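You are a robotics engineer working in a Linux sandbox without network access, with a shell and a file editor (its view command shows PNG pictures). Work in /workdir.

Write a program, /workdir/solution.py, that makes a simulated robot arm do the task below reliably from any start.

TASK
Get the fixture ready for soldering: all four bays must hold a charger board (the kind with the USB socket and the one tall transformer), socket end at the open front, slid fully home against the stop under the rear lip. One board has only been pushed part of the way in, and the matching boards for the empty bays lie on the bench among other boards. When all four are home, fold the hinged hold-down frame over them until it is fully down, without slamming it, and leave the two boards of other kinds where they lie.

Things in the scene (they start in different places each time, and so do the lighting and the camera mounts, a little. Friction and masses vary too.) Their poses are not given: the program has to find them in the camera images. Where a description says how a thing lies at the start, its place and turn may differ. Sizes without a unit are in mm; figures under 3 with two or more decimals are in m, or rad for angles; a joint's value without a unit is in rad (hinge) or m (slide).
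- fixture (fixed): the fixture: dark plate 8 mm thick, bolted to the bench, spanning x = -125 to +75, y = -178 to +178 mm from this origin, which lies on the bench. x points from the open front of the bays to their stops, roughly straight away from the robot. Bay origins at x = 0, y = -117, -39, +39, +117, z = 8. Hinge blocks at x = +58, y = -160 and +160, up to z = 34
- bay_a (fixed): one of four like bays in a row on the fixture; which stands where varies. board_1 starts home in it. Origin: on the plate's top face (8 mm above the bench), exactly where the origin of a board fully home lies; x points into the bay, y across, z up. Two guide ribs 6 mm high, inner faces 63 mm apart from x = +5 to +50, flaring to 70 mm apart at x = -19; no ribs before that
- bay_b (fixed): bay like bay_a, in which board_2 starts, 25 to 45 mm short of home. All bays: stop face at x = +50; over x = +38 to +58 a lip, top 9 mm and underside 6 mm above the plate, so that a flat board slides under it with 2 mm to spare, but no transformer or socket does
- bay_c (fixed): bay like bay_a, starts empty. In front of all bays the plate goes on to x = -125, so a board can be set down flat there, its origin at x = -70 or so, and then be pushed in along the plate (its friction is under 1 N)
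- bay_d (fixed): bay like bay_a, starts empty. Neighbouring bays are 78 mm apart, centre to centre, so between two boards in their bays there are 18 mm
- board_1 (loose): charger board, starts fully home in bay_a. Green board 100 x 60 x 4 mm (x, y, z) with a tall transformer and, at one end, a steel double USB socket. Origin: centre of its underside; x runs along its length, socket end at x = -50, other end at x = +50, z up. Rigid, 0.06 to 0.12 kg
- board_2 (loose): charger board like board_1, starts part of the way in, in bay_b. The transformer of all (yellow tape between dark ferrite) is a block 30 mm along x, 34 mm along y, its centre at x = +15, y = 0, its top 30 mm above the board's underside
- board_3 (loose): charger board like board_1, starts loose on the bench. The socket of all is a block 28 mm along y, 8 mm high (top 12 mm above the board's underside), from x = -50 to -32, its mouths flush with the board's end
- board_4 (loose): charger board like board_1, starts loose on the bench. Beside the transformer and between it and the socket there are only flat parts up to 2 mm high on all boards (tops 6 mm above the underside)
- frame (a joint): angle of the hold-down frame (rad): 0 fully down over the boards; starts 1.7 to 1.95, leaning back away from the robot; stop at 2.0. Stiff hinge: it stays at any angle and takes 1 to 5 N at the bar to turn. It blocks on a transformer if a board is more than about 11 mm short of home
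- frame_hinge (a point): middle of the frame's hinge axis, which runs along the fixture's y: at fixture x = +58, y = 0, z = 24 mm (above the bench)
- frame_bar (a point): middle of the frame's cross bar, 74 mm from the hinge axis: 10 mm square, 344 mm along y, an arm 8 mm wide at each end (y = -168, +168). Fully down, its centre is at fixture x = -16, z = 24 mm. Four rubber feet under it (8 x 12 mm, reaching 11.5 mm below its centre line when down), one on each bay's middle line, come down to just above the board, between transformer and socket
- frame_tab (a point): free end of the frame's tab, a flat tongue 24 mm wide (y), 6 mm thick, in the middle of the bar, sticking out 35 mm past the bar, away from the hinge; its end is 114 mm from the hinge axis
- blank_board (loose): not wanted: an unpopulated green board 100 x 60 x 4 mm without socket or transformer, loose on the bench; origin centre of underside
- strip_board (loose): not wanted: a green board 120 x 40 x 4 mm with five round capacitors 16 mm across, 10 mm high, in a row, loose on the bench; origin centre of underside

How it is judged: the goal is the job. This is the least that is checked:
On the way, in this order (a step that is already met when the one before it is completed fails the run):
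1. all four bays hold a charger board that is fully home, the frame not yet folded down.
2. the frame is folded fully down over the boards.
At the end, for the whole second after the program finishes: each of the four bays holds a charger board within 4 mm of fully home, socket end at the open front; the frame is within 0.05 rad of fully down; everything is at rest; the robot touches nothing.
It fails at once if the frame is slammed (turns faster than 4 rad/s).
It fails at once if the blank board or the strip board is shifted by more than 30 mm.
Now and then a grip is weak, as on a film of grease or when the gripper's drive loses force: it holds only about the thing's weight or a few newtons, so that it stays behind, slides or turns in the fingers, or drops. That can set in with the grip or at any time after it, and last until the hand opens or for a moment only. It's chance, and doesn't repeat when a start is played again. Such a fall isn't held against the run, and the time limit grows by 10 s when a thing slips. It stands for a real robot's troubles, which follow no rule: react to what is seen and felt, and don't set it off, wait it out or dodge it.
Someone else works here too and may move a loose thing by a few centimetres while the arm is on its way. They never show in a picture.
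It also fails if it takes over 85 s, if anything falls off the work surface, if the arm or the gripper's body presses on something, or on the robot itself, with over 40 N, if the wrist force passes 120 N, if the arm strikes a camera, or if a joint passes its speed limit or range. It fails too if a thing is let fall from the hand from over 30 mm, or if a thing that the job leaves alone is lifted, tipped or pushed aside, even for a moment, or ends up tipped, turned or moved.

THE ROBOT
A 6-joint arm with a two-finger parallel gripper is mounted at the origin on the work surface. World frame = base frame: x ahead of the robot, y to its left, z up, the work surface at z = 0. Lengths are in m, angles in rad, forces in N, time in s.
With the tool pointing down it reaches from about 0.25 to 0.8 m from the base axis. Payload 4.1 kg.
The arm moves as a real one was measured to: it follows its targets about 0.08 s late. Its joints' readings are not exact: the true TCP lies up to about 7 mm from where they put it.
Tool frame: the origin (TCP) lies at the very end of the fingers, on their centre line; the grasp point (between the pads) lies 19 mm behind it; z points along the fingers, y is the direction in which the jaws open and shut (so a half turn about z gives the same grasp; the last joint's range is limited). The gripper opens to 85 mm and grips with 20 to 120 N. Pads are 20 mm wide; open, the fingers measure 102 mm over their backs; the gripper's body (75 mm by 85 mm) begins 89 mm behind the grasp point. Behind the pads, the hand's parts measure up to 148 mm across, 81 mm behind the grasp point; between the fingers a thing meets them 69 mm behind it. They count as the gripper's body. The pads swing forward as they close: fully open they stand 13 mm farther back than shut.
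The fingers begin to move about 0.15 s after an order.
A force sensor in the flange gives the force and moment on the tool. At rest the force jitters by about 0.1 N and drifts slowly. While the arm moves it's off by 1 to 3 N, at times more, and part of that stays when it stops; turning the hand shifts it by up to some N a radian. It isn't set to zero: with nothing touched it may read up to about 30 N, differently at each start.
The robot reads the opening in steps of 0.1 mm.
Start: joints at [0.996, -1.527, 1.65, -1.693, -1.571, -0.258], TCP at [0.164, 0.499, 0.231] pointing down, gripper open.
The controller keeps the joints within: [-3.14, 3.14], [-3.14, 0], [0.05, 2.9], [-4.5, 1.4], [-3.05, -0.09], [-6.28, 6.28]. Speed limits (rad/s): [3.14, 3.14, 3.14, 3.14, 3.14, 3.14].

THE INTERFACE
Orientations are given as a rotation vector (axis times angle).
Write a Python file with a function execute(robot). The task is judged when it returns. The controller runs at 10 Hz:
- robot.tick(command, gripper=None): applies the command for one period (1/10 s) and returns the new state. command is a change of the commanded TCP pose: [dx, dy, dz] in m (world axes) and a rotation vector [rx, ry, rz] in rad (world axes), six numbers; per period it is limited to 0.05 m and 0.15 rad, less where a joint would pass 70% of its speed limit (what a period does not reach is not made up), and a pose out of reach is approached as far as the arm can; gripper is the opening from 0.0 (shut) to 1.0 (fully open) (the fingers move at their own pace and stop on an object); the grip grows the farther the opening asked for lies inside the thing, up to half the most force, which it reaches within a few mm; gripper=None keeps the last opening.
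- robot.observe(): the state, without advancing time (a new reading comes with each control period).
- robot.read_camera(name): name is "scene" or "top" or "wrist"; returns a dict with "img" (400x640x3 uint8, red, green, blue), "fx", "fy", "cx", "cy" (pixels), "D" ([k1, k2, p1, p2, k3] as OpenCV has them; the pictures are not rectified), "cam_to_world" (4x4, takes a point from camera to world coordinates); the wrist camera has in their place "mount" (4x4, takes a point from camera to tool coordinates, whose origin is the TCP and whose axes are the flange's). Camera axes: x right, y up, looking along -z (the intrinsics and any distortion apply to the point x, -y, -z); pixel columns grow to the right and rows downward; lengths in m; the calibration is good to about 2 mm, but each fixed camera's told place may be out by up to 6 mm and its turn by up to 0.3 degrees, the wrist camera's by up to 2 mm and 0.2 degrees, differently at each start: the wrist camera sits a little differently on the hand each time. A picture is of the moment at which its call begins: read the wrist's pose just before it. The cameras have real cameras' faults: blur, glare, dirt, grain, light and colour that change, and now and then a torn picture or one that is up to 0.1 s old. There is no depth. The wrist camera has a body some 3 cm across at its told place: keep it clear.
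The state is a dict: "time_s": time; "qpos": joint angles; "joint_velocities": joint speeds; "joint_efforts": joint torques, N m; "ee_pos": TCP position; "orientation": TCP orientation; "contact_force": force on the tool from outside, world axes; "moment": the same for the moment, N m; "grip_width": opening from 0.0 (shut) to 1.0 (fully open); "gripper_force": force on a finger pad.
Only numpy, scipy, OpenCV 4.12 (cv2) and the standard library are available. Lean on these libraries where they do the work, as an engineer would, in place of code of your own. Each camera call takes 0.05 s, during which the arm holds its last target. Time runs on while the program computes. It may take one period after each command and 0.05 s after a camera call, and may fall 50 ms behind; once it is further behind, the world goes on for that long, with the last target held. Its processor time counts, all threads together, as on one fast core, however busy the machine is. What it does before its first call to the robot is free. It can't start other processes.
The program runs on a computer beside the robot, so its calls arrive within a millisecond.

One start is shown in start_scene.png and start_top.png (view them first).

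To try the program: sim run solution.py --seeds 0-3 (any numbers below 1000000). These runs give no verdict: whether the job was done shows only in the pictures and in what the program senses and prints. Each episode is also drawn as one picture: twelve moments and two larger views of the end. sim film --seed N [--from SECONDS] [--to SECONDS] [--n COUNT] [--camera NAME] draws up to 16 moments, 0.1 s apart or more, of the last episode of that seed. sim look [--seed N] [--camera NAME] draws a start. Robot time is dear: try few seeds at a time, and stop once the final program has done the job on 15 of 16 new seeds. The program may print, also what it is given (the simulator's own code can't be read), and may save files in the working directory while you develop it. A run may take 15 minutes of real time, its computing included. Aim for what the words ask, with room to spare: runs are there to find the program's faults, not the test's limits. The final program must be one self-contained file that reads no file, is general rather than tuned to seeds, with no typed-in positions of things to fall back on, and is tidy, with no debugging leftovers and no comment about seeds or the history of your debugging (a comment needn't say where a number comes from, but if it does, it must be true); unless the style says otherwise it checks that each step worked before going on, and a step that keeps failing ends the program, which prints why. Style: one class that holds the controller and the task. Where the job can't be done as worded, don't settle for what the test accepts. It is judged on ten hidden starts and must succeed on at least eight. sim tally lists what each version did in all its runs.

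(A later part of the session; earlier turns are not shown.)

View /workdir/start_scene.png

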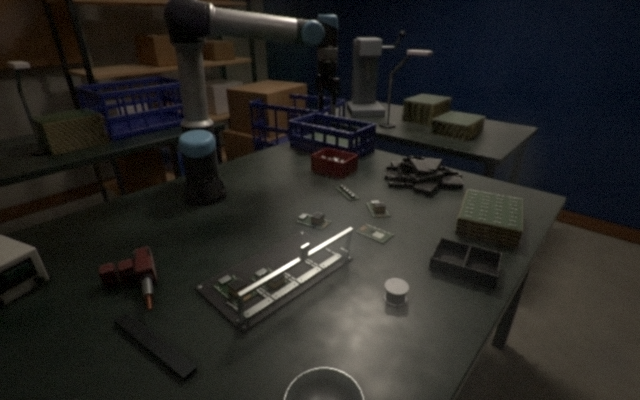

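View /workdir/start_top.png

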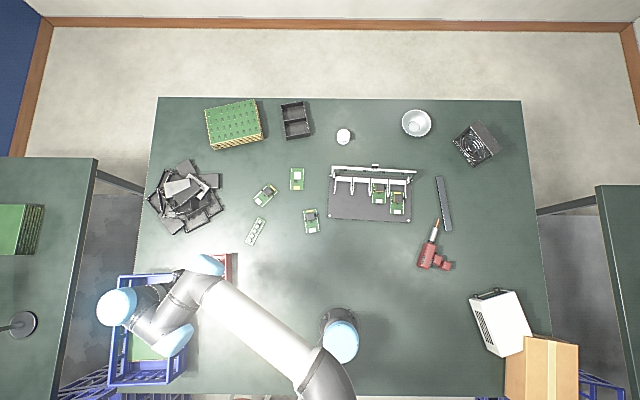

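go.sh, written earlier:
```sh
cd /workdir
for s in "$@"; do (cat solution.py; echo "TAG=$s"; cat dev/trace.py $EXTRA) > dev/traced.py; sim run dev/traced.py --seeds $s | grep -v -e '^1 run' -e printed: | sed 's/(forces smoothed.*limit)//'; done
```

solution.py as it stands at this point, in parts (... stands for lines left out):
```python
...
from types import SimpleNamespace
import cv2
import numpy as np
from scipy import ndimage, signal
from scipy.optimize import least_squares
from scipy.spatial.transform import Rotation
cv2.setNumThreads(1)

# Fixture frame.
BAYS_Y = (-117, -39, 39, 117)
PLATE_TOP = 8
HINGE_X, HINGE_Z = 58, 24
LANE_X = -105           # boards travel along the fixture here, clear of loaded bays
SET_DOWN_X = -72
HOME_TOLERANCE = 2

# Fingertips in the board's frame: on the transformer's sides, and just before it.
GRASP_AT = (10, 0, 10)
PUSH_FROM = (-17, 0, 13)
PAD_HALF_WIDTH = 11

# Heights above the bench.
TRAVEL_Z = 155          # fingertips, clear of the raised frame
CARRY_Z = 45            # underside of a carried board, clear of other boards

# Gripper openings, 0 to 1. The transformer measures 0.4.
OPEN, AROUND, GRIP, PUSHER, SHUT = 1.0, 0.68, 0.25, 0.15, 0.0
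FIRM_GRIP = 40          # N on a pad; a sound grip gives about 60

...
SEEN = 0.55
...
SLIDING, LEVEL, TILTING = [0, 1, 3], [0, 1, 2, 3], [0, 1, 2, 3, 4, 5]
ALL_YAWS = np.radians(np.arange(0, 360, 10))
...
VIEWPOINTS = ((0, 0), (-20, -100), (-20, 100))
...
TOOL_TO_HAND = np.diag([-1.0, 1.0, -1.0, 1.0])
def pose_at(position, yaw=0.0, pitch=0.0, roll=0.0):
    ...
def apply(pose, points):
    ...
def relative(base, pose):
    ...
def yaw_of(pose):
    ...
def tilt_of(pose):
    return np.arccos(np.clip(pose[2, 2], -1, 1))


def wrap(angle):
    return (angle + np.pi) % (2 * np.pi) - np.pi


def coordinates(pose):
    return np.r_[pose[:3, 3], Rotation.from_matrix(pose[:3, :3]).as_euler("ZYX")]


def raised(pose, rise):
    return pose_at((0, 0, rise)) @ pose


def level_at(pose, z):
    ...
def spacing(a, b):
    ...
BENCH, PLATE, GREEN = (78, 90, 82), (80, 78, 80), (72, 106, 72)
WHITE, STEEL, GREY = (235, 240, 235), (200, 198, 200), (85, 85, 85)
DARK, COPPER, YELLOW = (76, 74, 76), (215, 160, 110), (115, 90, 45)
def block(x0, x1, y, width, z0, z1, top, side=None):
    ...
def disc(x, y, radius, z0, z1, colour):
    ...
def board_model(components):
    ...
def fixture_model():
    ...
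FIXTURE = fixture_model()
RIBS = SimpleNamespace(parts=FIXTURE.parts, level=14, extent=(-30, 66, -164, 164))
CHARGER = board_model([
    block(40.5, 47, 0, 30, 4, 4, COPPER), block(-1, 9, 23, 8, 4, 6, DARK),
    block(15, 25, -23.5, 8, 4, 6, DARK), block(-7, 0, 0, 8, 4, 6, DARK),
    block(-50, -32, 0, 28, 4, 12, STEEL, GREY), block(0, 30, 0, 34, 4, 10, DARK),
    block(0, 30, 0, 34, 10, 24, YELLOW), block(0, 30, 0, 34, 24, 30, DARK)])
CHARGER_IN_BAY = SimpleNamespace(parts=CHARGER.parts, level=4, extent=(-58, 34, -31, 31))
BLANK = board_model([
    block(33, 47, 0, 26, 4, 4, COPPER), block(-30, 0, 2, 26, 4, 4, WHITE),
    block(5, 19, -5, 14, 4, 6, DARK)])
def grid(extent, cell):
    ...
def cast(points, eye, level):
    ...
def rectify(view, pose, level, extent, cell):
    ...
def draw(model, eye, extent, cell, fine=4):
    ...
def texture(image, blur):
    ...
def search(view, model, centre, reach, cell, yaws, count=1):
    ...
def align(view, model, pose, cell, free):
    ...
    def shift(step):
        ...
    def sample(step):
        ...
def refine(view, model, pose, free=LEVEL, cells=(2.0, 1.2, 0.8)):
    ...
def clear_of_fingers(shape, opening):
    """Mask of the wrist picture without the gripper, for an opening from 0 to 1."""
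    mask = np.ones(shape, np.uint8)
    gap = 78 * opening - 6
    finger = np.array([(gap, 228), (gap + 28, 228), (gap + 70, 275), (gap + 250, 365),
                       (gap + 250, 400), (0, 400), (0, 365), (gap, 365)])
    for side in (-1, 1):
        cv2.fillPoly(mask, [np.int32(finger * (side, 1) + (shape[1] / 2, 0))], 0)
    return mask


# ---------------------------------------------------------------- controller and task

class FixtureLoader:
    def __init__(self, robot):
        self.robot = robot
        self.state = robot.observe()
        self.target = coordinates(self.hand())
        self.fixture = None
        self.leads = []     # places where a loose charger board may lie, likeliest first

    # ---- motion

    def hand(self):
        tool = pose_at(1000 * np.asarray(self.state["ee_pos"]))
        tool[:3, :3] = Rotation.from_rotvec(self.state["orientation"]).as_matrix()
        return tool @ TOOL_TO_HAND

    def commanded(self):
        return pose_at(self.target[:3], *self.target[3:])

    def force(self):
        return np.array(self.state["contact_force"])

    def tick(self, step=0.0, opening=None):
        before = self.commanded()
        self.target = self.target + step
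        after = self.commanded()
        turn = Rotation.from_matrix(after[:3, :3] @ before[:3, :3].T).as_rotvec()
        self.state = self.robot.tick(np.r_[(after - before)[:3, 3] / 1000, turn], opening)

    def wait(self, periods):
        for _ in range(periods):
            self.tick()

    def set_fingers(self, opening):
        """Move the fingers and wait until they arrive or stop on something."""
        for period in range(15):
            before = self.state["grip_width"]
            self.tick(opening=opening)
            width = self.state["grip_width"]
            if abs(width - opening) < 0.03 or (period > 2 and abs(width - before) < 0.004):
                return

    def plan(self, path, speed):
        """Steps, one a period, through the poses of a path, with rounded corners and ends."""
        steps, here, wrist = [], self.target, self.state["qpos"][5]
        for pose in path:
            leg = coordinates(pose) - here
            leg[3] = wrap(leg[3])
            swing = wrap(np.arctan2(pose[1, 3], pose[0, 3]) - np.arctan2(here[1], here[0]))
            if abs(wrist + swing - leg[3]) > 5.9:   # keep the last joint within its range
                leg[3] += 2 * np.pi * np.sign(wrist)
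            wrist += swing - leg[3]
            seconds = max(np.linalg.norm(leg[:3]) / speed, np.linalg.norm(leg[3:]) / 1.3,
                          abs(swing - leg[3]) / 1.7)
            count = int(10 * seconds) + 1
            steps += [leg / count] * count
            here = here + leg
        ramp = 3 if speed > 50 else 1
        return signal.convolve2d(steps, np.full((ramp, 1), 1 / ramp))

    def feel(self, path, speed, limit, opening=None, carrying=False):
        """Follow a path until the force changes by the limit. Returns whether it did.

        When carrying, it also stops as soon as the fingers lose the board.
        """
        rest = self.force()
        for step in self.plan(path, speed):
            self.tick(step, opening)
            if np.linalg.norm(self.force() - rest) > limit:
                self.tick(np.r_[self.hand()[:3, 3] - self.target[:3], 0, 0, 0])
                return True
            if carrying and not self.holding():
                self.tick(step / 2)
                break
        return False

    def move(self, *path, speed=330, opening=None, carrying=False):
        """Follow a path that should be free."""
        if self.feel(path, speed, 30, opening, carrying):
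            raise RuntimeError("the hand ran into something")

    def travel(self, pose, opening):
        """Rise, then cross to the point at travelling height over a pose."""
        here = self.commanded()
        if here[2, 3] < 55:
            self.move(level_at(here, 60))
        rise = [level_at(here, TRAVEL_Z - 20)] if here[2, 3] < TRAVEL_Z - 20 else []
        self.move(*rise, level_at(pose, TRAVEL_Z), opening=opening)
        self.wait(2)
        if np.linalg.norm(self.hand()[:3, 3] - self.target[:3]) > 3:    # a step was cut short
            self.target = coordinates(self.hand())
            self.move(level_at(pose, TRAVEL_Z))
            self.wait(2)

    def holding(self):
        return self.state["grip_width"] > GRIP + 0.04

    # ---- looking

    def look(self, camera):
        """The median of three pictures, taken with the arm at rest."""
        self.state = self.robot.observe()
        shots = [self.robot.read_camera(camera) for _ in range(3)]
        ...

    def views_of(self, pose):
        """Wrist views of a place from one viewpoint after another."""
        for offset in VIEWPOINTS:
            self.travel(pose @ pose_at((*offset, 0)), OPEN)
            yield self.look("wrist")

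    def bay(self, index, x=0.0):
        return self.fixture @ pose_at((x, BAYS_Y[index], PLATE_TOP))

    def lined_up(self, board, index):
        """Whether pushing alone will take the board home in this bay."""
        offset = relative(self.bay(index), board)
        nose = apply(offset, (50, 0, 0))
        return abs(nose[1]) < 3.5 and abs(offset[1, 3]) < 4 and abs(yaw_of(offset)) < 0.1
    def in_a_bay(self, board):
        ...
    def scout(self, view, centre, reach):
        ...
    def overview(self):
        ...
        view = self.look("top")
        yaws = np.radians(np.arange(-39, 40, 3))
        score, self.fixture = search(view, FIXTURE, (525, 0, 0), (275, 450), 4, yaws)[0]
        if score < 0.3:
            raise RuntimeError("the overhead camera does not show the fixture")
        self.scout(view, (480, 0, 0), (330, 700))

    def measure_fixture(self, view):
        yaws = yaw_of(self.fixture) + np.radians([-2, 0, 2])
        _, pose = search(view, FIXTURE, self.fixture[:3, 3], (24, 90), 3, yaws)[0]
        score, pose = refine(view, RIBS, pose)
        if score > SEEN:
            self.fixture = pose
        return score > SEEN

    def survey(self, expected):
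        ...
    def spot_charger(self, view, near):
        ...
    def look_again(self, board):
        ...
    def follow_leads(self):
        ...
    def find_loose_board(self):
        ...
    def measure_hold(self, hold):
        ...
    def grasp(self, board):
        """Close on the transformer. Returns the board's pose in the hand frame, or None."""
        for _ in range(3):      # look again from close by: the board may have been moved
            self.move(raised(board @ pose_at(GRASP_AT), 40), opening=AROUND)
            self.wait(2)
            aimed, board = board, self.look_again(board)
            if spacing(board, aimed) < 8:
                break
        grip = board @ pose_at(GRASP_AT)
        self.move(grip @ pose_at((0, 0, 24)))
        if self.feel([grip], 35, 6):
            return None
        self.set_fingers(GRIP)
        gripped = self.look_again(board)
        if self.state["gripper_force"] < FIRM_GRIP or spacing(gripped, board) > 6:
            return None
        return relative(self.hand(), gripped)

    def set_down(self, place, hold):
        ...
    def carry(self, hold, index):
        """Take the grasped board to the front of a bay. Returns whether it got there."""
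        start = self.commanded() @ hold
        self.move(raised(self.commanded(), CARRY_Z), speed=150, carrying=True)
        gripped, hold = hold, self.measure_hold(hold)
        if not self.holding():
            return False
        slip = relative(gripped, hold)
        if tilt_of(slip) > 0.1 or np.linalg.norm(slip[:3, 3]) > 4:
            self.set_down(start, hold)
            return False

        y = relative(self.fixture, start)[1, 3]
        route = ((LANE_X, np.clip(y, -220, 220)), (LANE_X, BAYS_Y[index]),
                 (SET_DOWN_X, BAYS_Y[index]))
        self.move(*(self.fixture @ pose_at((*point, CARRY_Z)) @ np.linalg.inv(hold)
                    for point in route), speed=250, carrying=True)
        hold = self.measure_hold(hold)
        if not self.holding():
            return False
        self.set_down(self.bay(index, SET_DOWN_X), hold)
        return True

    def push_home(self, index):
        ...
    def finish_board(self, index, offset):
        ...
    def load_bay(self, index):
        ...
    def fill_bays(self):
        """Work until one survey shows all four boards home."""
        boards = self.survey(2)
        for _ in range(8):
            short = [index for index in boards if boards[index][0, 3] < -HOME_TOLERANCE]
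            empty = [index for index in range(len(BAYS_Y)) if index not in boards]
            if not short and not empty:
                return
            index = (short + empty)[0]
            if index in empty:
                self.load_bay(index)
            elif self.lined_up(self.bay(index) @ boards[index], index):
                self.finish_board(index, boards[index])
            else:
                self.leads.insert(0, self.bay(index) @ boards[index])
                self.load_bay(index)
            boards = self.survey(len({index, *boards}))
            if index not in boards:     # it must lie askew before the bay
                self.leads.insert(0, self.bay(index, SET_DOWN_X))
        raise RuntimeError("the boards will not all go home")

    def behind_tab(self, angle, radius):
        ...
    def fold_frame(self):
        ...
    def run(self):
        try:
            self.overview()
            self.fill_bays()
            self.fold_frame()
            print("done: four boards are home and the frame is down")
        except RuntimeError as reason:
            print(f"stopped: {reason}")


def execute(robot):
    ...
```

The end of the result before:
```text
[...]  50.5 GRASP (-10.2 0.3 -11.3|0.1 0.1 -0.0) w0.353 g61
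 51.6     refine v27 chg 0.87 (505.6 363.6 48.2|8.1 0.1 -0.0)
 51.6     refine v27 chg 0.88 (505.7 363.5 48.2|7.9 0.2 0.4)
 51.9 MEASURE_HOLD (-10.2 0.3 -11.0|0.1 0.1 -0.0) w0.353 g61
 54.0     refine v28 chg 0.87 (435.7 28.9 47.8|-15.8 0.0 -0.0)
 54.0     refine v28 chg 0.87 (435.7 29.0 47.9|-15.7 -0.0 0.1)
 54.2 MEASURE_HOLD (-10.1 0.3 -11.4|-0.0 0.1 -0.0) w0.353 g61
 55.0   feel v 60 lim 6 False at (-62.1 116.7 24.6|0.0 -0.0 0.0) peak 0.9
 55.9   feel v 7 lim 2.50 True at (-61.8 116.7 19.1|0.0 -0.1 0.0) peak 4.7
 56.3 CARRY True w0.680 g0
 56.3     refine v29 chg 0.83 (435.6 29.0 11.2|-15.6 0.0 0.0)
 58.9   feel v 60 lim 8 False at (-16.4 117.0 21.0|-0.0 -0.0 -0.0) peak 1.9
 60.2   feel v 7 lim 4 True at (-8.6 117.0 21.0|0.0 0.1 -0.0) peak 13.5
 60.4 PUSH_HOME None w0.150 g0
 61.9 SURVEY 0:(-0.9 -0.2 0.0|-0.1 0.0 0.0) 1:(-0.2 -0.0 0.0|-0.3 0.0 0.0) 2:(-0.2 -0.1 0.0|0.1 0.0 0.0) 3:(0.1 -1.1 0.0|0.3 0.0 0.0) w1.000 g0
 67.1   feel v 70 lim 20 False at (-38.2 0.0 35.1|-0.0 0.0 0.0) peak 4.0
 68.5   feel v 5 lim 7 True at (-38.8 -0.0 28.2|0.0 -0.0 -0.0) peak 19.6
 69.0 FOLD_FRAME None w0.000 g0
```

```bash
cd /workdir; python3 - <<'E'
s=open('solution.py').read()
s=s.replace('''        if tilt_of(slip) > 0.1 or np.linalg.norm(slip[:3, 3]) > 4:''','''        if not self.firm() or tilt_of(slip) > 0.1 or np.linalg.norm(slip[:3, 3]) > 4:''')
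s=s.replace('if self.state["gripper_force"] < FIRM_GRIP or','if not self.firm() or')
s=s.replace('''    # ---- looking''','''    def firm(self):
        return self.state["gripper_force"] > FIRM_GRIP

    # ---- looking''')
open('solution.py','w').write(s)
E
cat > dev/inject3.py <<'E'

# fault injection for development: the board ends up pitched in the fingers, unknown to the program
_carry=FixtureLoader.carry;_ov=FixtureLoader.overview;ST={'c':0}
def carry(self,hold,index):
    ST['c']+=1
    if ST['c']>2: return _carry(self,hold,index)
    g=self.commanded();start=g@hold;p=(0.25,0.45)[ST['c']-1]
    self.set_fingers(.55);self.move(g@pose_at((0,0,6+12),0,p)@pose_at((0,0,-12)));self.set_fingers(GRIP)
    self.move(raised(self.commanded(),35),raised(g,45));_log('INJECT',np.degrees(p))
    if ST['c']==1:
        self.set_down(start,self.measure_hold(hold));return False
    self.move(*(self.fixture@pose_at((*q,CARRY_Z))@np.linalg.inv(hold) for q in((LANE_X,220),(LANE_X,BAYS_Y[index]),(SET_DOWN_X,BAYS_Y[index]))),speed=250)
    self.set_down(self.bay(index,SET_DOWN_X),self.measure_hold(hold));return True
def ov(self): _ov(self);self.leads=[]
FixtureLoader.carry=carry;FixtureLoader.overview=ov
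E
cat > dev/inject4.py <<'E'

# fault injection for development: drop the first board onto the other loose charger
_carry=FixtureLoader.carry;ST={'c':0}
def carry(self,hold,index):
    ST['c']+=1
    if ST['c']>1: return _carry(self,hold,index)
    self.move(raised(self.commanded(),45));self.move(self.leads[0]@pose_at((-25,-10,58),.3));self.set_fingers(.55);return False
FixtureLoader.carry=carry
E
EXTRA=dev/inject3.py bash dev/go.sh 34; grep -v -E 'bay|FIX' data/log34.txt | sed -n 7,70p;  EXTRA=dev/inject4.py bash dev/go.sh 35; grep -v -E 'bay|FIX' data/log35.txt | sed -n 16,60p
```

```text
seed 34: ran (67.77 s, 3.32 s of it while the program computed)
  peaks : {'wrist_N': 13.0, 'joint_speed': 0.53}
    the grip missed, was weak or slipped; going for the board again
    the grip missed, was weak or slipped; going for the board again
    done: four boards are home and the frame is down
     59.0 SURVEY 0:(-0.1 -0.3 0.0|0.0 0.0 0.0) 1:(-0.1 -0.2 0.0|-0.1 0.0 0.0) 2:(-0.8 0.5 0.0|0.2 0.0 0.0) 3:(-0.1 -0.6 0.0|0.4 0.0 0.0) w1.000 g0
     65.6   feel v 5 lim 7 True at (-38.8 -0.1 28.0|0.0 -0.0 -0.0) peak 12.0
seed 34 drawn, picture: /workdir/pics/film_34_34.png
  8.6 SURVEY 0:(-0.4 -0.2 0.0|-0.1 0.0 0.0) 2:(-0.7 0.5 0.0|0.1 0.0 0.0) w1.000 g0
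 12.8     refine v4 chg 0.78 (440.2 304.0 4.0|43.4 0.0 0.0)
 12.8     refine v4 chg 0.78 (440.0 303.9 4.7|43.3 0.1 0.7)
 12.8 FIND_LOOSE_BOARD (440.2 304.0 4.0|43.4 0.0 0.0) w1.000 g0
 13.8     refine v5 chg 0.85 (439.8 303.8 3.7|43.3 0.0 0.0)
 13.8     refine v5 chg 0.85 (439.8 303.8 3.6|43.3 -0.2 0.3)
 15.2   feel v 35 lim 6 False at (-77.4 404.4 12.4|47.3 0.0 -0.0) peak 1.1
 15.7     refine v6 chg 0.87 (440.6 303.4 3.4|43.4 0.0 0.0)
 15.7     refine v6 chg 0.87 (440.6 303.4 3.5|43.5 -0.5 0.5)
 15.7 GRASP (-10.1 -0.6 -10.9|0.2 0.1 0.0) w0.354 g61
 17.6 INJECT 14.32
 17.8     refine v7 chg 0.61 (444.3 307.4 38.7|43.8 0.1 0.0)
 17.8     refine v7 chg 0.87 (445.7 308.5 39.8|43.4 -12.7 0.9)
 17.8     refine v7 chg 0.87 (445.7 308.5 39.7|43.4 -12.8 0.9)
 17.8     refine v7 chg 0.87 (445.7 308.5 39.6|43.4 -12.9 0.7)
 17.8     refine v7 chg 0.87 (445.8 308.5 39.4|43.3 -12.9 0.8)
 18.3 MEASURE_HOLD (-2.4 -0.6 -19.0|0.1 -12.7 0.9) w0.348 g60
 19.2   feel v 60 lim 6 False at (-80.1 401.8 22.4|47.1 12.8 -0.9) peak 2.1
 19.9   feel v 7 lim 2.50 True at (-79.9 401.9 18.2|47.1 12.8 -0.9) peak 2.9
 21.6     refine v8 chg 0.79 (440.5 303.3 4.5|43.6 0.0 0.0)
 21.6     refine v8 chg 0.79 (440.5 303.4 4.2|43.6 0.1 0.7)
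 21.6 FIND_LOOSE_BOARD (440.5 303.3 4.5|43.6 0.0 0.0) w1.000 g0
 22.7     refine v9 chg 0.85 (440.2 303.1 3.8|43.5 0.0 0.0)
 22.7     refine v9 chg 0.85 (440.2 303.2 3.4|43.6 -0.5 -0.0)
 24.0   feel v 35 lim 6 False at (-77.0 403.7 12.5|47.5 -0.0 -0.0) peak 1.2
 24.5     refine v10 chg 0.87 (441.0 302.7 3.5|43.7 0.0 0.0)
 24.5     refine v10 chg 0.87 (441.0 302.8 3.6|43.7 -0.5 0.6)
 24.5 GRASP (-10.1 -0.6 -10.9|0.1 0.1 0.0) w0.354 g61
 26.8 INJECT 25.78
 29.3     refine v11 chg 0.56 (434.4 -132.1 25.1|-3.2 0.0 0.0)
 29.3     refine v11 chg 0.83 (436.2 -132.8 38.8|-3.9 -24.9 0.1)
 29.3     refine v11 chg 0.85 (436.2 -132.9 38.8|-4.0 -24.9 0.2)
 29.3     refine v11 chg 0.84 (436.2 -132.9 39.0|-3.9 -25.4 -0.2)
 29.3     refine v11 chg 0.57 (435.3 -132.9 27.3|-4.3 -3.4 -0.1)
 29.8 MEASURE_HOLD (4.5 -0.4 -20.6|0.2 -24.8 0.1) w0.382 g20
 30.7   feel v 60 lim 6 False at (-67.5 -38.5 33.8|-0.3 24.8 -0.2) peak 2.4
 32.1   feel v 7 lim 2.50 True at (-67.4 -38.6 24.9|-0.3 24.8 -0.2) peak 3.5
 32.5     refine v12 chg 0.83 (421.6 -132.1 11.7|-4.1 0.0 0.0)
 35.3   feel v 60 lim 8 False at (-16.4 -39.0 21.0|0.0 -0.0 -0.0) peak 1.4
 36.0   feel v 7 lim 4 True at (-12.4 -39.1 20.9|-0.0 0.1 -0.0) peak 7.4
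 36.2 PUSH_HOME None w0.150 g0
 37.5 SURVEY 0:(0.1 -0.2 0.0|0.0 0.0 0.0) 1:(-0.1 -0.2 0.0|-0.1 0.0 0.0) 2:(-0.7 0.5 0.0|0.2 0.0 0.0) w1.000 g0
 39.6     refine v14 chg 0.80 (580.6 366.2 3.7|-46.0 0.0 0.0)
 39.6     refine v14 chg 0.79 (580.5 366.5 4.3|-45.9 0.3 1.0)
 39.6 FIND_LOOSE_BOARD (580.6 366.2 3.7|-46.0 0.0 0.0) w1.000 g0
 40.7     refine v15 chg 0.85 (579.9 366.0 4.1|-46.0 0.0 0.0)
 40.7     refine v15 chg 0.84 (580.0 365.9 3.9|-45.9 -0.2 0.5)
 42.0   feel v 35 lim 6 False at (58.1 462.2 12.7|-41.9 -0.0 -0.0) peak 1.7
 42.5     refine v16 chg 0.87 (580.0 365.9 4.2|-45.8 0.0 0.0)
 42.5     refine v16 chg 0.87 (580.0 366.0 4.6|-45.9 -0.2 0.5)
 42.5 GRASP (-10.0 -0.4 -10.4|0.1 0.0 -0.1) w0.354 g61
 43.5 MEASURE_HOLD (-10.0 -0.4 -10.4|0.1 0.0 -0.1) w0.250 g0
 43.5 CARRY False w0.250 g0
 45.0     refine v17 chg 0.80 (580.5 366.1 3.9|-45.9 0.0 0.0)
 45.0     refine v17 chg 0.80 (580.4 366.2 4.6|-45.8 0.6 1.0)
 45.0 FIND_LOOSE_BOARD (580.5 366.1 3.9|-45.9 0.0 0.0) w1.000 g0
 46.1     refine v18 chg 0.85 (579.7 365.7 3.9|-45.9 0.0 0.0)
 46.1     refine v18 chg 0.85 (579.6 365.8 4.4|-45.8 0.0 0.2)
 47.3   feel v 35 lim 6 False at (58.0 461.9 12.5|-41.8 0.0 -0.0) peak 0.9
 47.8     refine v19 chg 0.87 (579.9 365.7 4.1|-45.7 0.0 0.0)
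 47.8     refine v19 chg 0.87 (579.9 365.7 4.2|-45.8 -0.2 0.5)
 47.8 GRASP (-10.0 -0.3 -10.4|0.1 0.0 -0.1) w0.354 g61
 48.9     refine v20 chg 0.88 (579.5 365.5 48.4|-45.9 0.0 -0.1)
 48.9     refine v20 chg 0.88 (579.5 365.5 48.5|-45.8 -0.3 0.1)
seed 35: ran (54.75 s, 2.3 s of it while the program computed)
  peaks : {'wrist_N': 15.55, 'joint_speed': 0.55}; upsets: ['board_3 was moved 22 mm at 2.2 s']
    the grip missed, was weak or slipped; going for the board again
    done: four boards are home and the frame is down
     46.3 SURVEY 0:(-0.7 -0.3 0.0|-0.2 0.0 0.0) 1:(-0.4 -0.3 0.0|-0.4 0.0 0.0) 2:(-1.0 0.1 0.0|-0.1 0.0 0.0) 3:(0.3 0.3 0.0|0.2 0.0 0.0) w1.000 g0
     52.6   feel v 5 lim 7 True at (-38.8 -0.1 29.4|0.0 -0.0 -0.0) peak 7.2
seed 35 drawn, picture: /workdir/pics/film_35_35.png
 13.1 GRASP (-10.1 0.6 -10.9|0.2 0.1 -0.0) w0.356 g61
 15.9     refine v6 chg 0.63 (588.2 285.5 4.4|6.8 0.0 0.0)
 15.9     refine v6 chg 0.76 (587.7 284.3 8.6|6.7 0.1 -11.6)
 15.9 FIND_LOOSE_BOARD (587.7 284.3 8.6|6.7 0.1 -11.6) w1.000 g0
 17.0     refine v7 chg 0.69 (585.9 285.6 11.6|6.8 0.0 0.0)
 17.0     refine v7 chg 0.85 (586.6 285.0 9.1|6.6 0.4 -11.8)
 18.3   feel v 35 lim 6 False at (119.9 311.2 18.6|-4.7 0.4 -11.8) peak 2.3
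 18.8     refine v8 chg 0.77 (586.0 286.2 11.2|7.2 0.0 0.0)
 18.8     refine v8 chg 0.90 (586.5 285.4 9.1|6.8 0.2 -11.6)
 18.8 GRASP (-10.4 0.5 -10.4|0.1 -0.1 0.2) w0.356 g61
 19.9     refine v9 chg 0.88 (586.4 285.3 52.8|7.0 0.3 -11.6)
 19.9     refine v9 chg 0.88 (586.4 285.3 52.9|7.0 0.0 -11.6)
 20.1 MEASURE_HOLD (-10.1 0.6 -11.2|0.3 -0.1 0.2) w0.356 g61
 23.1     refine v10 chg 0.86 (491.9 -169.1 48.1|11.2 0.0 0.0)
 23.1     refine v10 chg 0.86 (491.8 -169.1 48.5|11.2 0.6 -0.2)
 23.4 MEASURE_HOLD (-10.4 0.4 -10.5|0.1 -0.1 0.2) w0.356 g61
 24.2   feel v 60 lim 6 False at (-61.7 -117.3 23.7|-0.1 0.2 -0.2) peak 2.0
 25.1   feel v 7 lim 2.50 True at (-61.3 -117.7 18.5|-0.1 0.1 -0.3) peak 8.5
 25.5 CARRY True w0.680 g0
 25.5     refine v11 chg 0.85 (492.5 -169.0 10.6|11.4 0.0 0.0)
 28.0   feel v 60 lim 8 False at (-16.4 -117.0 21.0|0.0 -0.0 -0.0) peak 1.9
 28.7   feel v 7 lim 4 True at (-12.4 -117.1 21.0|-0.0 0.1 -0.0) peak 6.2
 28.9 PUSH_HOME None w0.150 g0
 30.4 SURVEY 0:(-0.7 -0.3 0.0|-0.2 0.0 0.0) 2:(-1.1 0.0 0.0|-0.0 0.0 0.0) 3:(0.1 0.2 0.0|0.3 0.0 0.0) w1.000 g0
 32.1     refine v13 chg 0.78 (649.6 241.7 4.2|-4.9 0.0 0.0)
 32.1     refine v13 chg 0.79 (649.7 241.7 3.9|-4.9 0.2 -0.2)
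 32.1 FIND_LOOSE_BOARD (649.6 241.7 4.2|-4.9 0.0 0.0) w1.000 g0
 33.2     refine v14 chg 0.88 (649.2 241.4 3.4|-4.8 0.0 0.0)
 33.2     refine v14 chg 0.88 (649.2 241.4 3.4|-4.8 0.4 -0.4)
 34.5   feel v 35 lim 6 False at (172.8 250.9 13.4|-16.4 -0.0 0.0) peak 1.3
 35.0     refine v15 chg 0.89 (649.2 242.0 3.3|-4.8 0.0 0.0)
 35.0     refine v15 chg 0.88 (649.3 241.9 3.3|-4.8 0.2 -0.1)
 35.0 GRASP (-10.4 0.4 -10.7|0.0 0.1 -0.0) w0.356 g61
 36.1     refine v16 chg 0.89 (649.0 241.9 47.4|-4.6 0.1 -0.0)
 36.1     refine v16 chg 0.89 (648.9 241.9 47.5|-4.7 0.2 -0.3)
 36.4 MEASURE_HOLD (-10.2 0.5 -11.0|0.2 0.1 -0.0) w0.356 g61
 39.2     refine v17 chg 0.86 (477.2 -92.5 47.5|11.6 0.0 0.0)
 39.2     refine v17 chg 0.86 (477.1 -92.5 47.8|11.6 0.3 -0.3)
 39.4 MEASURE_HOLD (-10.4 0.5 -10.8|0.1 0.1 -0.0) w0.356 g61
 40.2   feel v 60 lim 6 False at (-61.7 -39.4 24.0|-0.1 -0.0 0.0) peak 1.2
 41.1   feel v 7 lim 2.50 True at (-61.2 -39.9 19.0|-0.1 -0.1 -0.0) peak 11.0
 41.5 CARRY True w0.680 g0
 41.5     refine v18 chg 0.86 (477.9 -92.8 10.4|11.6 0.0 0.0)
 44.1   feel v 60 lim 8 False at (-16.4 -39.0 21.0|0.0 -0.0 -0.0) peak 2.5
 44.8   feel v 7 lim 4 True at (-12.5 -39.1 20.9|-0.0 0.1 -0.0) peak 8.1
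```

```bash
cd /workdir; python3 - <<'E'
s=open('solution.py').read()
def rep(a,b):
    global s
    assert s.count(a)==1,(s.count(a),a); s=s.replace(a,b)
rep('TRAVEL_Z = 155','TRAVEL_Z = 160')
rep('''            if not short and not empty:
                return
''','''            if not short and not empty:
                worst = max(np.linalg.norm(offset[:2, 3]) for offset in boards.values())
                print(f"four boards seen within {worst:.1f} mm of home")
                return
''')
rep('"done: four boards are home and the frame is down"','"done: the frame is down against its stop"')
rep('''    def hand(self):
''','''    def hand(self):
        """The measured pose of the hand frame."""
''')
rep('''    def bay(self, index, x=0.0):
''','''    def bay(self, index, x=0.0):
        """The pose of a board on a bay's middle line, x from home."""
''')
rep('''    def measure_fixture(self, view):
''','''    def measure_fixture(self, view):
        """Update the fixture's pose from a wrist view. Returns whether it was seen."""
''')
rep('''                self.tick(np.r_[self.hand()[:3, 3] - self.target[:3], 0, 0, 0])
''','''                self.tick(np.r_[self.hand()[:3, 3] - self.target[:3], 0, 0, 0])     # stay here
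''')
rep('''def coordinates(pose):
''','''def coordinates(pose):
    """x, y, z, yaw, pitch, roll."""
''')
rep('''    def holding(self):
''','''    def holding(self):
        """Whether something keeps the gripping fingers apart."""
''')
rep('''SET_DOWN_X = -72
''','''SET_DOWN_X = -72        # a board here lies just before the ribs
''')
open('solution.py','w').write(s)
E
awk 'length>100' solution.py; sed -n '1,55p;250,700p' solution.py
```

```bash
cd /workdir; sim run solution.py --seeds 1000-1007 | sed 's/(forces smoothed.*limit)//'
```

```text
"""Load four charger boards into the soldering fixture and fold its frame down.

The overhead camera says roughly where things lie. The wrist camera measures them,
by fitting drawn models to its pictures. Boards are carried by the transformer, set
down in front of a bay and pushed home with the fingertips, which also fold the frame.

Lengths are in mm except at the robot's interface. Poses are 4x4 matrices.
"""
from types import SimpleNamespace

import cv2
import numpy as np
from scipy import ndimage, signal
from scipy.optimize import least_squares
from scipy.spatial.transform import Rotation

cv2.setNumThreads(1)

# Fixture frame.
BAYS_Y = (-117, -39, 39, 117)
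PLATE_TOP = 8
HINGE_X, HINGE_Z = 58, 24
LANE_X = -105           # boards travel along the fixture here, clear of loaded bays
SET_DOWN_X = -72        # a board here lies just before the ribs
HOME_TOLERANCE = 2

# Fingertips in the board's frame: on the transformer's sides, and just before it.
GRASP_AT = (10, 0, 10)
PUSH_FROM = (-17, 0, 13)
PAD_HALF_WIDTH = 11

# Heights above the bench.
TRAVEL_Z = 160          # fingertips, clear of the raised frame
CARRY_Z = 45            # underside of a carried board, clear of other boards

# Gripper openings, 0 to 1. The transformer measures 0.4.
OPEN, AROUND, GRIP, PUSHER, SHUT = 1.0, 0.68, 0.25, 0.15, 0.0
FIRM_GRIP = 40          # N on a pad; a sound grip gives about 60

# Correlation above which a model counts as seen by the wrist camera.
SEEN = 0.55

# Free coordinates of a fit, out of x, y, z, yaw, pitch, roll.
SLIDING, LEVEL, TILTING = [0, 1, 3], [0, 1, 2, 3], [0, 1, 2, 3, 4, 5]
ALL_YAWS = np.radians(np.arange(0, 360, 10))

# Glare moves with the camera, so a doubtful view is repeated from these offsets.
VIEWPOINTS = ((0, 0), (-20, -100), (-20, 100))

# The hand frame is the tool frame turned so that z is up and the camera sits at -x.
TOOL_TO_HAND = np.diag([-1.0, 1.0, -1.0, 1.0])


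# ---------------------------------------------------------------- geometry

        return pose_at(full[:3], *(full[3:] / model.extent[3]))

    def sample(step):
        at = (cast(apply(shift(step), points), eye, model.level) - model.extent[::2]) / cell
        return np.concatenate([ndimage.map_coordinates(seen[..., i], at.T[::-1], float, 1,
                                                       "nearest") for i in range(2)])

    scale = cell * np.array([1, 1, 4, 1, 3, 3])[free]
    step = least_squares(lambda s: sample(s) - wanted, 0.0 * scale, x_scale=scale,
                         loss="soft_l1", f_scale=0.6, ftol=1e-4, max_nfev=12).x
    found = sample(step)
    score = found @ wanted / (np.linalg.norm(found) * np.linalg.norm(wanted) + 1e-9)
    return score, pose @ shift(step)


def refine(view, model, pose, free=LEVEL, cells=(2.0, 1.2, 0.8)):
    """Coarse-to-fine alignment. Returns (correlation, pose)."""
    for cell in cells:
        score, pose = align(view, model, pose, cell, free)
    return score, pose


def clear_of_fingers(shape, opening):
    """Mask of the wrist picture without the gripper, for an opening from 0 to 1."""
    mask = np.ones(shape, np.uint8)
    gap = 78 * opening - 6
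    finger = np.array([(gap, 228), (gap + 28, 228), (gap + 70, 275), (gap + 250, 365),
                       (gap + 250, 400), (0, 400), (0, 365), (gap, 365)])
    for side in (-1, 1):
        cv2.fillPoly(mask, [np.int32(finger * (side, 1) + (shape[1] / 2, 0))], 0)
    return mask


# ---------------------------------------------------------------- controller and task

class FixtureLoader:
    def __init__(self, robot):
        self.robot = robot
        self.state = robot.observe()
        self.target = coordinates(self.hand())
        self.fixture = None
        self.leads = []     # places where a loose charger board may lie, likeliest first

    # ---- motion

    def hand(self):
        """The measured pose of the hand frame."""
        tool = pose_at(1000 * np.asarray(self.state["ee_pos"]))
        tool[:3, :3] = Rotation.from_rotvec(self.state["orientation"]).as_matrix()
        return tool @ TOOL_TO_HAND

    def commanded(self):
        return pose_at(self.target[:3], *self.target[3:])

    def force(self):
        return np.array(self.state["contact_force"])

    def tick(self, step=0.0, opening=None):
        before = self.commanded()
        self.target = self.target + step
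        after = self.commanded()
        turn = Rotation.from_matrix(after[:3, :3] @ before[:3, :3].T).as_rotvec()
        self.state = self.robot.tick(np.r_[(after - before)[:3, 3] / 1000, turn], opening)

    def wait(self, periods):
        for _ in range(periods):
            self.tick()

    def set_fingers(self, opening):
        """Move the fingers and wait until they arrive or stop on something."""
        for period in range(15):
            before = self.state["grip_width"]
            self.tick(opening=opening)
            width = self.state["grip_width"]
            if abs(width - opening) < 0.03 or (period > 2 and abs(width - before) < 0.004):
                return

    def plan(self, path, speed):
        """Steps, one a period, through the poses of a path, with rounded corners and ends."""
        steps, here, wrist = [], self.target, self.state["qpos"][5]
        for pose in path:
            leg = coordinates(pose) - here
            leg[3] = wrap(leg[3])
            swing = wrap(np.arctan2(pose[1, 3], pose[0, 3]) - np.arctan2(here[1], here[0]))
            if abs(wrist + swing - leg[3]) > 5.9:   # keep the last joint within its range
                leg[3] += 2 * np.pi * np.sign(wrist)
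            wrist += swing - leg[3]
            seconds = max(np.linalg.norm(leg[:3]) / speed, np.linalg.norm(leg[3:]) / 1.3,
                          abs(swing - leg[3]) / 1.7)
            count = int(10 * seconds) + 1
            steps += [leg / count] * count
            here = here + leg
        ramp = 3 if speed > 50 else 1
        return signal.convolve2d(steps, np.full((ramp, 1), 1 / ramp))

    def feel(self, path, speed, limit, opening=None, carrying=False):
        """Follow a path until the force changes by the limit. Returns whether it did.

        When carrying, it also stops as soon as the fingers lose the board.
        """
        rest = self.force()
        for step in self.plan(path, speed):
            self.tick(step, opening)
            if np.linalg.norm(self.force() - rest) > limit:
                self.tick(np.r_[self.hand()[:3, 3] - self.target[:3], 0, 0, 0])     # stay here
                return True
            if carrying and not self.holding():
                self.tick(step / 2)
                break
        return False

    def move(self, *path, speed=330, opening=None, carrying=False):
        """Follow a path that should be free."""
        if self.feel(path, speed, 30, opening, carrying):
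            raise RuntimeError("the hand ran into something")

    def travel(self, pose, opening):
        """Rise, then cross to the point at travelling height over a pose."""
        here = self.commanded()
        if here[2, 3] < 55:
            self.move(level_at(here, 60))
        rise = [level_at(here, TRAVEL_Z - 20)] if here[2, 3] < TRAVEL_Z - 20 else []
        self.move(*rise, level_at(pose, TRAVEL_Z), opening=opening)
        self.wait(2)
        if np.linalg.norm(self.hand()[:3, 3] - self.target[:3]) > 3:    # a step was cut short
            self.target = coordinates(self.hand())
            self.move(level_at(pose, TRAVEL_Z))
            self.wait(2)

    def holding(self):
        """Whether something keeps the gripping fingers apart."""
        return self.state["grip_width"] > GRIP + 0.04

    def firm(self):
        return self.state["gripper_force"] > FIRM_GRIP

    # ---- looking

    def look(self, camera):
        """The median of three pictures, taken with the arm at rest."""
        self.state = self.robot.observe()
        shots = [self.robot.read_camera(camera) for _ in range(3)]
        view = SimpleNamespace(**shots[0])
        a, b, c = (shot["img"] for shot in shots)
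        view.img = np.clip(a, np.minimum(b, c), np.maximum(b, c))
        view.pose = np.array(view.mount if camera == "wrist" else view.cam_to_world)
        view.pose[:3, 3] *= 1000
        view.clear = np.ones(a.shape[:2], np.uint8)
        if camera == "wrist":
            view.pose = self.hand() @ TOOL_TO_HAND @ view.pose
            view.clear = clear_of_fingers(a.shape[:2], self.state["grip_width"])
        return view

    def views_of(self, pose):
        """Wrist views of a place from one viewpoint after another."""
        for offset in VIEWPOINTS:
            self.travel(pose @ pose_at((*offset, 0)), OPEN)
            yield self.look("wrist")

    def bay(self, index, x=0.0):
        """The pose of a board on a bay's middle line, x from home."""
        return self.fixture @ pose_at((x, BAYS_Y[index], PLATE_TOP))

    def lined_up(self, board, index):
        """Whether pushing alone will take the board home in this bay."""
        offset = relative(self.bay(index), board)
        nose = apply(offset, (50, 0, 0))
        return abs(nose[1]) < 3.5 and abs(offset[1, 3]) < 4 and abs(yaw_of(offset)) < 0.1

    def in_a_bay(self, board):
        x, y, _ = relative(self.fixture, board)[:3, 3]
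        return -60 < x < 75 and abs(y) < 150

    def scout(self, view, centre, reach):
        """Note where a wide view suggests loose charger boards."""
        matches = search(view, CHARGER, centre, reach, 3.5, ALL_YAWS, 10)
        self.leads = [pose for _, pose in matches
                      if not self.in_a_bay(pose) and 250 < np.hypot(*pose[:2, 3]) < 820][:4]
        # The nearer of the likeliest two goes first, so that it is out of the other's way.
        lane = self.fixture @ pose_at((LANE_X, 0, 0))
        self.leads[:2] = sorted(self.leads[:2], key=lambda lead: spacing(lead, lane))

    def overview(self):
        """Rough poses from the overhead camera, over the bench within the arm's reach."""
        view = self.look("top")
        yaws = np.radians(np.arange(-39, 40, 3))
        score, self.fixture = search(view, FIXTURE, (525, 0, 0), (275, 450), 4, yaws)[0]
        if score < 0.3:
            raise RuntimeError("the overhead camera does not show the fixture")
        self.scout(view, (480, 0, 0), (330, 700))

    def measure_fixture(self, view):
        """Update the fixture's pose from a wrist view. Returns whether it was seen."""
        yaws = yaw_of(self.fixture) + np.radians([-2, 0, 2])
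        _, pose = search(view, FIXTURE, self.fixture[:3, 3], (24, 90), 3, yaws)[0]
        score, pose = refine(view, RIBS, pose)
        if score > SEEN:
            self.fixture = pose
        return score > SEEN

    def survey(self, expected):
        """Measure the fixture and the boards at its bays: {bay: pose in that bay's frame}."""
        boards = {}
        for view in self.views_of(self.fixture @ pose_at((20, 0, 0))):
            if not self.measure_fixture(view):
                continue
            yaws = yaw_of(self.fixture) + np.radians([-6, 0, 6])
            for index in set(range(len(BAYS_Y))) - set(boards):
                middle = self.bay(index, -40)[:3, 3]
                _, pose = search(view, CHARGER_IN_BAY, middle, (50, 10), 2, yaws)[0]
                score, pose = refine(view, CHARGER_IN_BAY, pose, SLIDING, (1.5, 0.9))
                if score > SEEN:
                    boards[index] = relative(self.bay(index), pose)
            if len(boards) >= expected:
                break
        if not boards:
            raise RuntimeError("the wrist camera does not show the fixture and its boards")
        return boards

    def spot_charger(self, view, near):
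        """The loose charger board nearest to a pose in a wrist view, or None."""
        matches = search(view, CHARGER, near[:3, 3], (75, 75), 2.5, ALL_YAWS, 2)
        for rough, pose in sorted(matches, key=lambda match: spacing(match[1], near)):
            if rough < 0.3:
                continue
            score, board = refine(view, CHARGER, pose)
            leaning_score, leaning = refine(view, CHARGER, board, TILTING)
            if tilt_of(leaning) > 0.05 and leaning_score > score + 0.01:
                score, board = leaning_score, leaning
            if score < SEEN or any(self.in_a_bay(board) and self.lined_up(board, index)
                                   for index in range(len(BAYS_Y))):
                continue
            if score > align(view, BLANK, board @ pose_at((0, 0, 0), np.pi), 0.8, LEVEL)[0]:
                return board
        return None

    def look_again(self, board):
        """A fresh measurement of a board's pose; the given one if the view is too poor."""
        seen = self.spot_charger(self.look("wrist"), board)
        return seen if seen is not None and spacing(seen, board) < 60 else board

    def follow_leads(self):
        """Visit the leads until one shows a charger board. Returns its pose, or None."""
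        for rank in range(len(self.leads)):
            lead = self.leads.pop(0)
            for view in self.views_of(lead @ pose_at(GRASP_AT)):
                board = self.spot_charger(view, lead)
                if board is not None:
                    return board
                glare = np.median(rectify(view, lead, 0, CHARGER.extent, 2)[0]) > 130
                if rank > 0 and not glare:
                    break
        return None

    def find_loose_board(self):
        """Follow the leads; if they run out, scout from high up on each side of the fixture."""
        board = self.follow_leads()
        for side in (1, -1):
            if board is None:
                beside = self.fixture @ pose_at((-50, 400 * side, 0))
                self.travel(beside, OPEN)
                self.move(level_at(beside, 2 * TRAVEL_Z))
                self.wait(2)
                self.scout(self.look("wrist"), beside[:3, 3], (280, 420))
                board = self.follow_leads()
        if board is None:
            raise RuntimeError("no upright loose charger board can be found")
        return board

    def measure_hold(self, hold):
        """The board's pose in the hand frame; the given one if the view is too poor."""
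        self.wait(2)
        if not self.holding():
            return hold
        view, hand = self.look("wrist"), self.hand()
        score, board = refine(view, CHARGER, hand @ hold)
        pivot = pose_at((0, 0, 12))
        for pitch in (0,) if score > SEEN + 0.1 else (0, -0.25, -0.5, 0.25):
            swung = hand @ pivot @ pose_at((0, 0, 0), 0, pitch) @ relative(pivot, hold)
            swung_score, swung = refine(view, CHARGER, swung, TILTING)
            if tilt_of(relative(board, swung)) > 0.08 and swung_score > score + 0.03:
                score, board = swung_score, swung
        self.wait(1)
        return relative(hand, board) if score > SEEN else hold

    # ---- handling

    def grasp(self, board):
        """Close on the transformer. Returns the board's pose in the hand frame, or None."""
        for _ in range(3):      # look again from close by: the board may have been moved
            self.move(raised(board @ pose_at(GRASP_AT), 40), opening=AROUND)
            self.wait(2)
            aimed, board = board, self.look_again(board)
            if spacing(board, aimed) < 8:
                break
        grip = board @ pose_at(GRASP_AT)
        self.move(grip @ pose_at((0, 0, 24)))
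        if self.feel([grip], 35, 6):
            return None
        self.set_fingers(GRIP)
        gripped = self.look_again(board)
        if not self.firm() or spacing(gripped, board) > 6:
            return None
        return relative(self.hand(), gripped)

    def set_down(self, place, hold):
        """Level the held board, lower it until it touches, and let go."""
        hand = place @ np.linalg.inv(hold)
        if not self.feel([raised(hand, 20), raised(hand, 4)], 60, 6):
            self.wait(1)
            self.feel([raised(hand, -8)], 7, 2.5)
        self.set_fingers(AROUND)

    def carry(self, hold, index):
        """Take the grasped board to the front of a bay. Returns whether it got there."""
        start = self.commanded() @ hold
        self.move(raised(self.commanded(), CARRY_Z), speed=150, carrying=True)
        gripped, hold = hold, self.measure_hold(hold)
        if not self.holding():
            return False
        slip = relative(gripped, hold)
        if not self.firm() or tilt_of(slip) > 0.1 or np.linalg.norm(slip[:3, 3]) > 4:
            self.set_down(start, hold)
            return False

        y = relative(self.fixture, start)[1, 3]
        route = ((LANE_X, np.clip(y, -220, 220)), (LANE_X, BAYS_Y[index]),
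                 (SET_DOWN_X, BAYS_Y[index]))
        self.move(*(self.fixture @ pose_at((*point, CARRY_Z)) @ np.linalg.inv(hold)
                    for point in route), speed=250, carrying=True)
        hold = self.measure_hold(hold)
        if not self.holding():
            return False
        self.set_down(self.bay(index, SET_DOWN_X), hold)
        return True

    def push_home(self, index):
        """From just before the transformer, push the board until it meets the stop."""
        height = self.target[2]
        near, past = (level_at(self.bay(index, x - PAD_HALF_WIDTH), height) for x in (-4, 6))
        if not self.feel([near], 60, 8):
            self.wait(1)
            self.feel([past], 7, 4)
        self.move(self.commanded() @ pose_at((-5, 0, 1)), speed=50)

    def finish_board(self, index, offset):
        """Push home a board that stands part of the way in."""
        hand = self.bay(index) @ pose_at(apply(offset, PUSH_FROM))
        self.move(raised(hand, 70), raised(hand, 24), opening=PUSHER)
        self.set_fingers(PUSHER)
        if not self.feel([hand], 35, 6):
            self.push_home(index)

    def load_bay(self, index):
        """Fetch a loose board, set it down before the bay and, if it lies true, push it in."""
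        for _ in range(5):
            hold = self.grasp(self.find_loose_board())
            if hold is not None and self.carry(hold, index):
                break
            print("the grip missed, was weak or slipped; going for the board again")
            self.leads.insert(0, level_at(self.hand() @ pose_at((-GRASP_AT[0], 0, 0)), 4))
            self.set_fingers(AROUND)
        else:
            raise RuntimeError("a board keeps getting away from the gripper")
        score, board = refine(self.look("wrist"), CHARGER, self.bay(index, SET_DOWN_X), SLIDING)
        if score > SEEN and self.lined_up(board, index):
            self.move(pose_at(apply(board, PUSH_FROM), yaw_of(self.fixture)), speed=150)
            self.set_fingers(PUSHER)
            self.push_home(index)

    def fill_bays(self):
        """Work until one survey shows all four boards home."""
        boards = self.survey(2)
        for _ in range(8):
            short = [index for index in boards if boards[index][0, 3] < -HOME_TOLERANCE]
            empty = [index for index in range(len(BAYS_Y)) if index not in boards]
            if not short and not empty:
                worst = max(np.linalg.norm(offset[:2, 3]) for offset in boards.values())
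                print(f"four boards seen within {worst:.1f} mm of home")
                return
            index = (short + empty)[0]
            if index in empty:
                self.load_bay(index)
            elif self.lined_up(self.bay(index) @ boards[index], index):
                self.finish_board(index, boards[index])
            else:
                self.leads.insert(0, self.bay(index) @ boards[index])
                self.load_bay(index)
            boards = self.survey(len({index, *boards}))
            if index not in boards:     # it must lie askew before the bay
                self.leads.insert(0, self.bay(index, SET_DOWN_X))
        raise RuntimeError("the boards will not all go home")

    def behind_tab(self, angle, radius):
        """Hand pose with the fingertips' leading edge on the back of the frame's tab."""
        x = HINGE_X - radius * np.cos(angle) + 3 * np.sin(angle) + PAD_HALF_WIDTH
        z = HINGE_Z + radius * np.sin(angle) + 3 * np.cos(angle)
        return self.fixture @ pose_at((x, 0, z))

    def fold_frame(self):
        """Sweep the tab over with shut fingers, then press it until it stops."""
        arc = [self.behind_tab(angle, radius) for angle, radius
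               in zip(np.linspace(np.pi / 2, 0.06, 13), np.linspace(91, 108, 13))]
        start = arc[0] @ pose_at((58, 0, 0))    # behind the tab however far it leans back
        down = self.behind_tab(0, 108)
        for _ in range(2):
            self.travel(start, SHUT)
            self.set_fingers(SHUT)
            self.move(start, speed=150)
            if not self.feel(arc, 70, 20):
                self.wait(1)
                stopped = self.feel([raised(down, -5)], 5, 7)
                if stopped and self.hand()[2, 3] - down[2, 3] < 5:
                    self.move(raised(self.commanded(), 80))
                    return
            self.move(self.commanded() @ pose_at((5, 0, 5)))
        raise RuntimeError("the frame will not go fully down")

    def run(self):
        try:
            self.overview()
            self.fill_bays()
            self.fold_frame()
            print("done: the frame is down against its stop")
        except RuntimeError as reason:
            print(f"stopped: {reason}")


def execute(robot):
    FixtureLoader(robot).run()
```

```text
seed 1000: ran (57.15 s, 2.35 s of it while the program computed)
  peaks : {'wrist_N': 11.89, 'joint_speed': 0.48}; upsets: ['board_3 was moved 30 mm at 1.8 s']
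  printed:
    the grip missed, was weak or slipped; going for the board again
    four boards seen within 0.7 mm of home
    done: the frame is down against its stop
seed 1001: ran (48.8 s, 1.95 s of it while the program computed)
  peaks : {'wrist_N': 13.09, 'joint_speed': 0.56}; upsets: ['board_3 was moved 31 mm at 5.7 s']
  printed:
    four boards seen within 0.8 mm of home
    done: the frame is down against its stop
seed 1002: ran (49.39 s, 1.94 s of it while the program computed)
  peaks : {'wrist_N': 16.64, 'joint_speed': 0.52}
  printed:
    four boards seen within 1.1 mm of home
    done: the frame is down against its stop
seed 1003: ran (49.58 s, 1.82 s of it while the program computed)
  peaks : {'wrist_N': 18.17, 'joint_speed': 0.56}; upsets: ['board_3 was moved 34 mm at 1.0 s']
  printed:
    four boards seen within 1.6 mm of home
    done: the frame is down against its stop
seed 1004: ran (50.2 s, 1.95 s of it while the program computed)
  peaks : {'wrist_N': 12.23, 'joint_speed': 0.46}; upsets: ['board_3 was moved 32 mm at 10.1 s']
  printed:
    four boards seen within 1.2 mm of home
    done: the frame is down against its stop
seed 1005: ran (63.73 s, 3.63 s of it while the program computed)
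  peaks : {'wrist_N': 15.82, 'joint_speed': 0.51}
  printed:
    the grip missed, was weak or slipped; going for the board again
    four boards seen within 1.3 mm of home
    done: the frame is down against its stop
seed 1006: ran (49.66 s, 1.91 s of it while the program computed)
  peaks : {'wrist_N': 15.08, 'joint_speed': 0.48}; upsets: ['board_3 was moved 27 mm at 1.7 s']
  printed:
    four boards seen within 1.1 mm of home
    done: the frame is down against its stop
seed 1007: ran (49.5 s, 1.85 s of it while the program computed)
  peaks : {'wrist_N': 14.5, 'joint_speed': 0.49}; upsets: ['board_3 was moved 19 mm at 9.8 s']
  printed:
    four boards seen within 1.1 mm of home
    done: the frame is down against its stop
seed 1000 drawn, picture: /workdir/pics/film_43_1000.png
seed 1001 drawn, picture: /workdir/pics/film_43_1001.png
seed 1002 drawn, picture: /workdir/pics/film_43_1002.png
seed 1003 drawn, picture: /workdir/pics/film_43_1003.png
seed 1004 drawn, picture: /workdir/pics/film_43_1004.png
seed 1005 drawn, picture: /workdir/pics/film_43_1005.png
seed 1006 drawn, picture: /workdir/pics/film_43_1006.png
seed 1007 drawn, picture: /workdir/pics/film_43_1007.png
8 run
```

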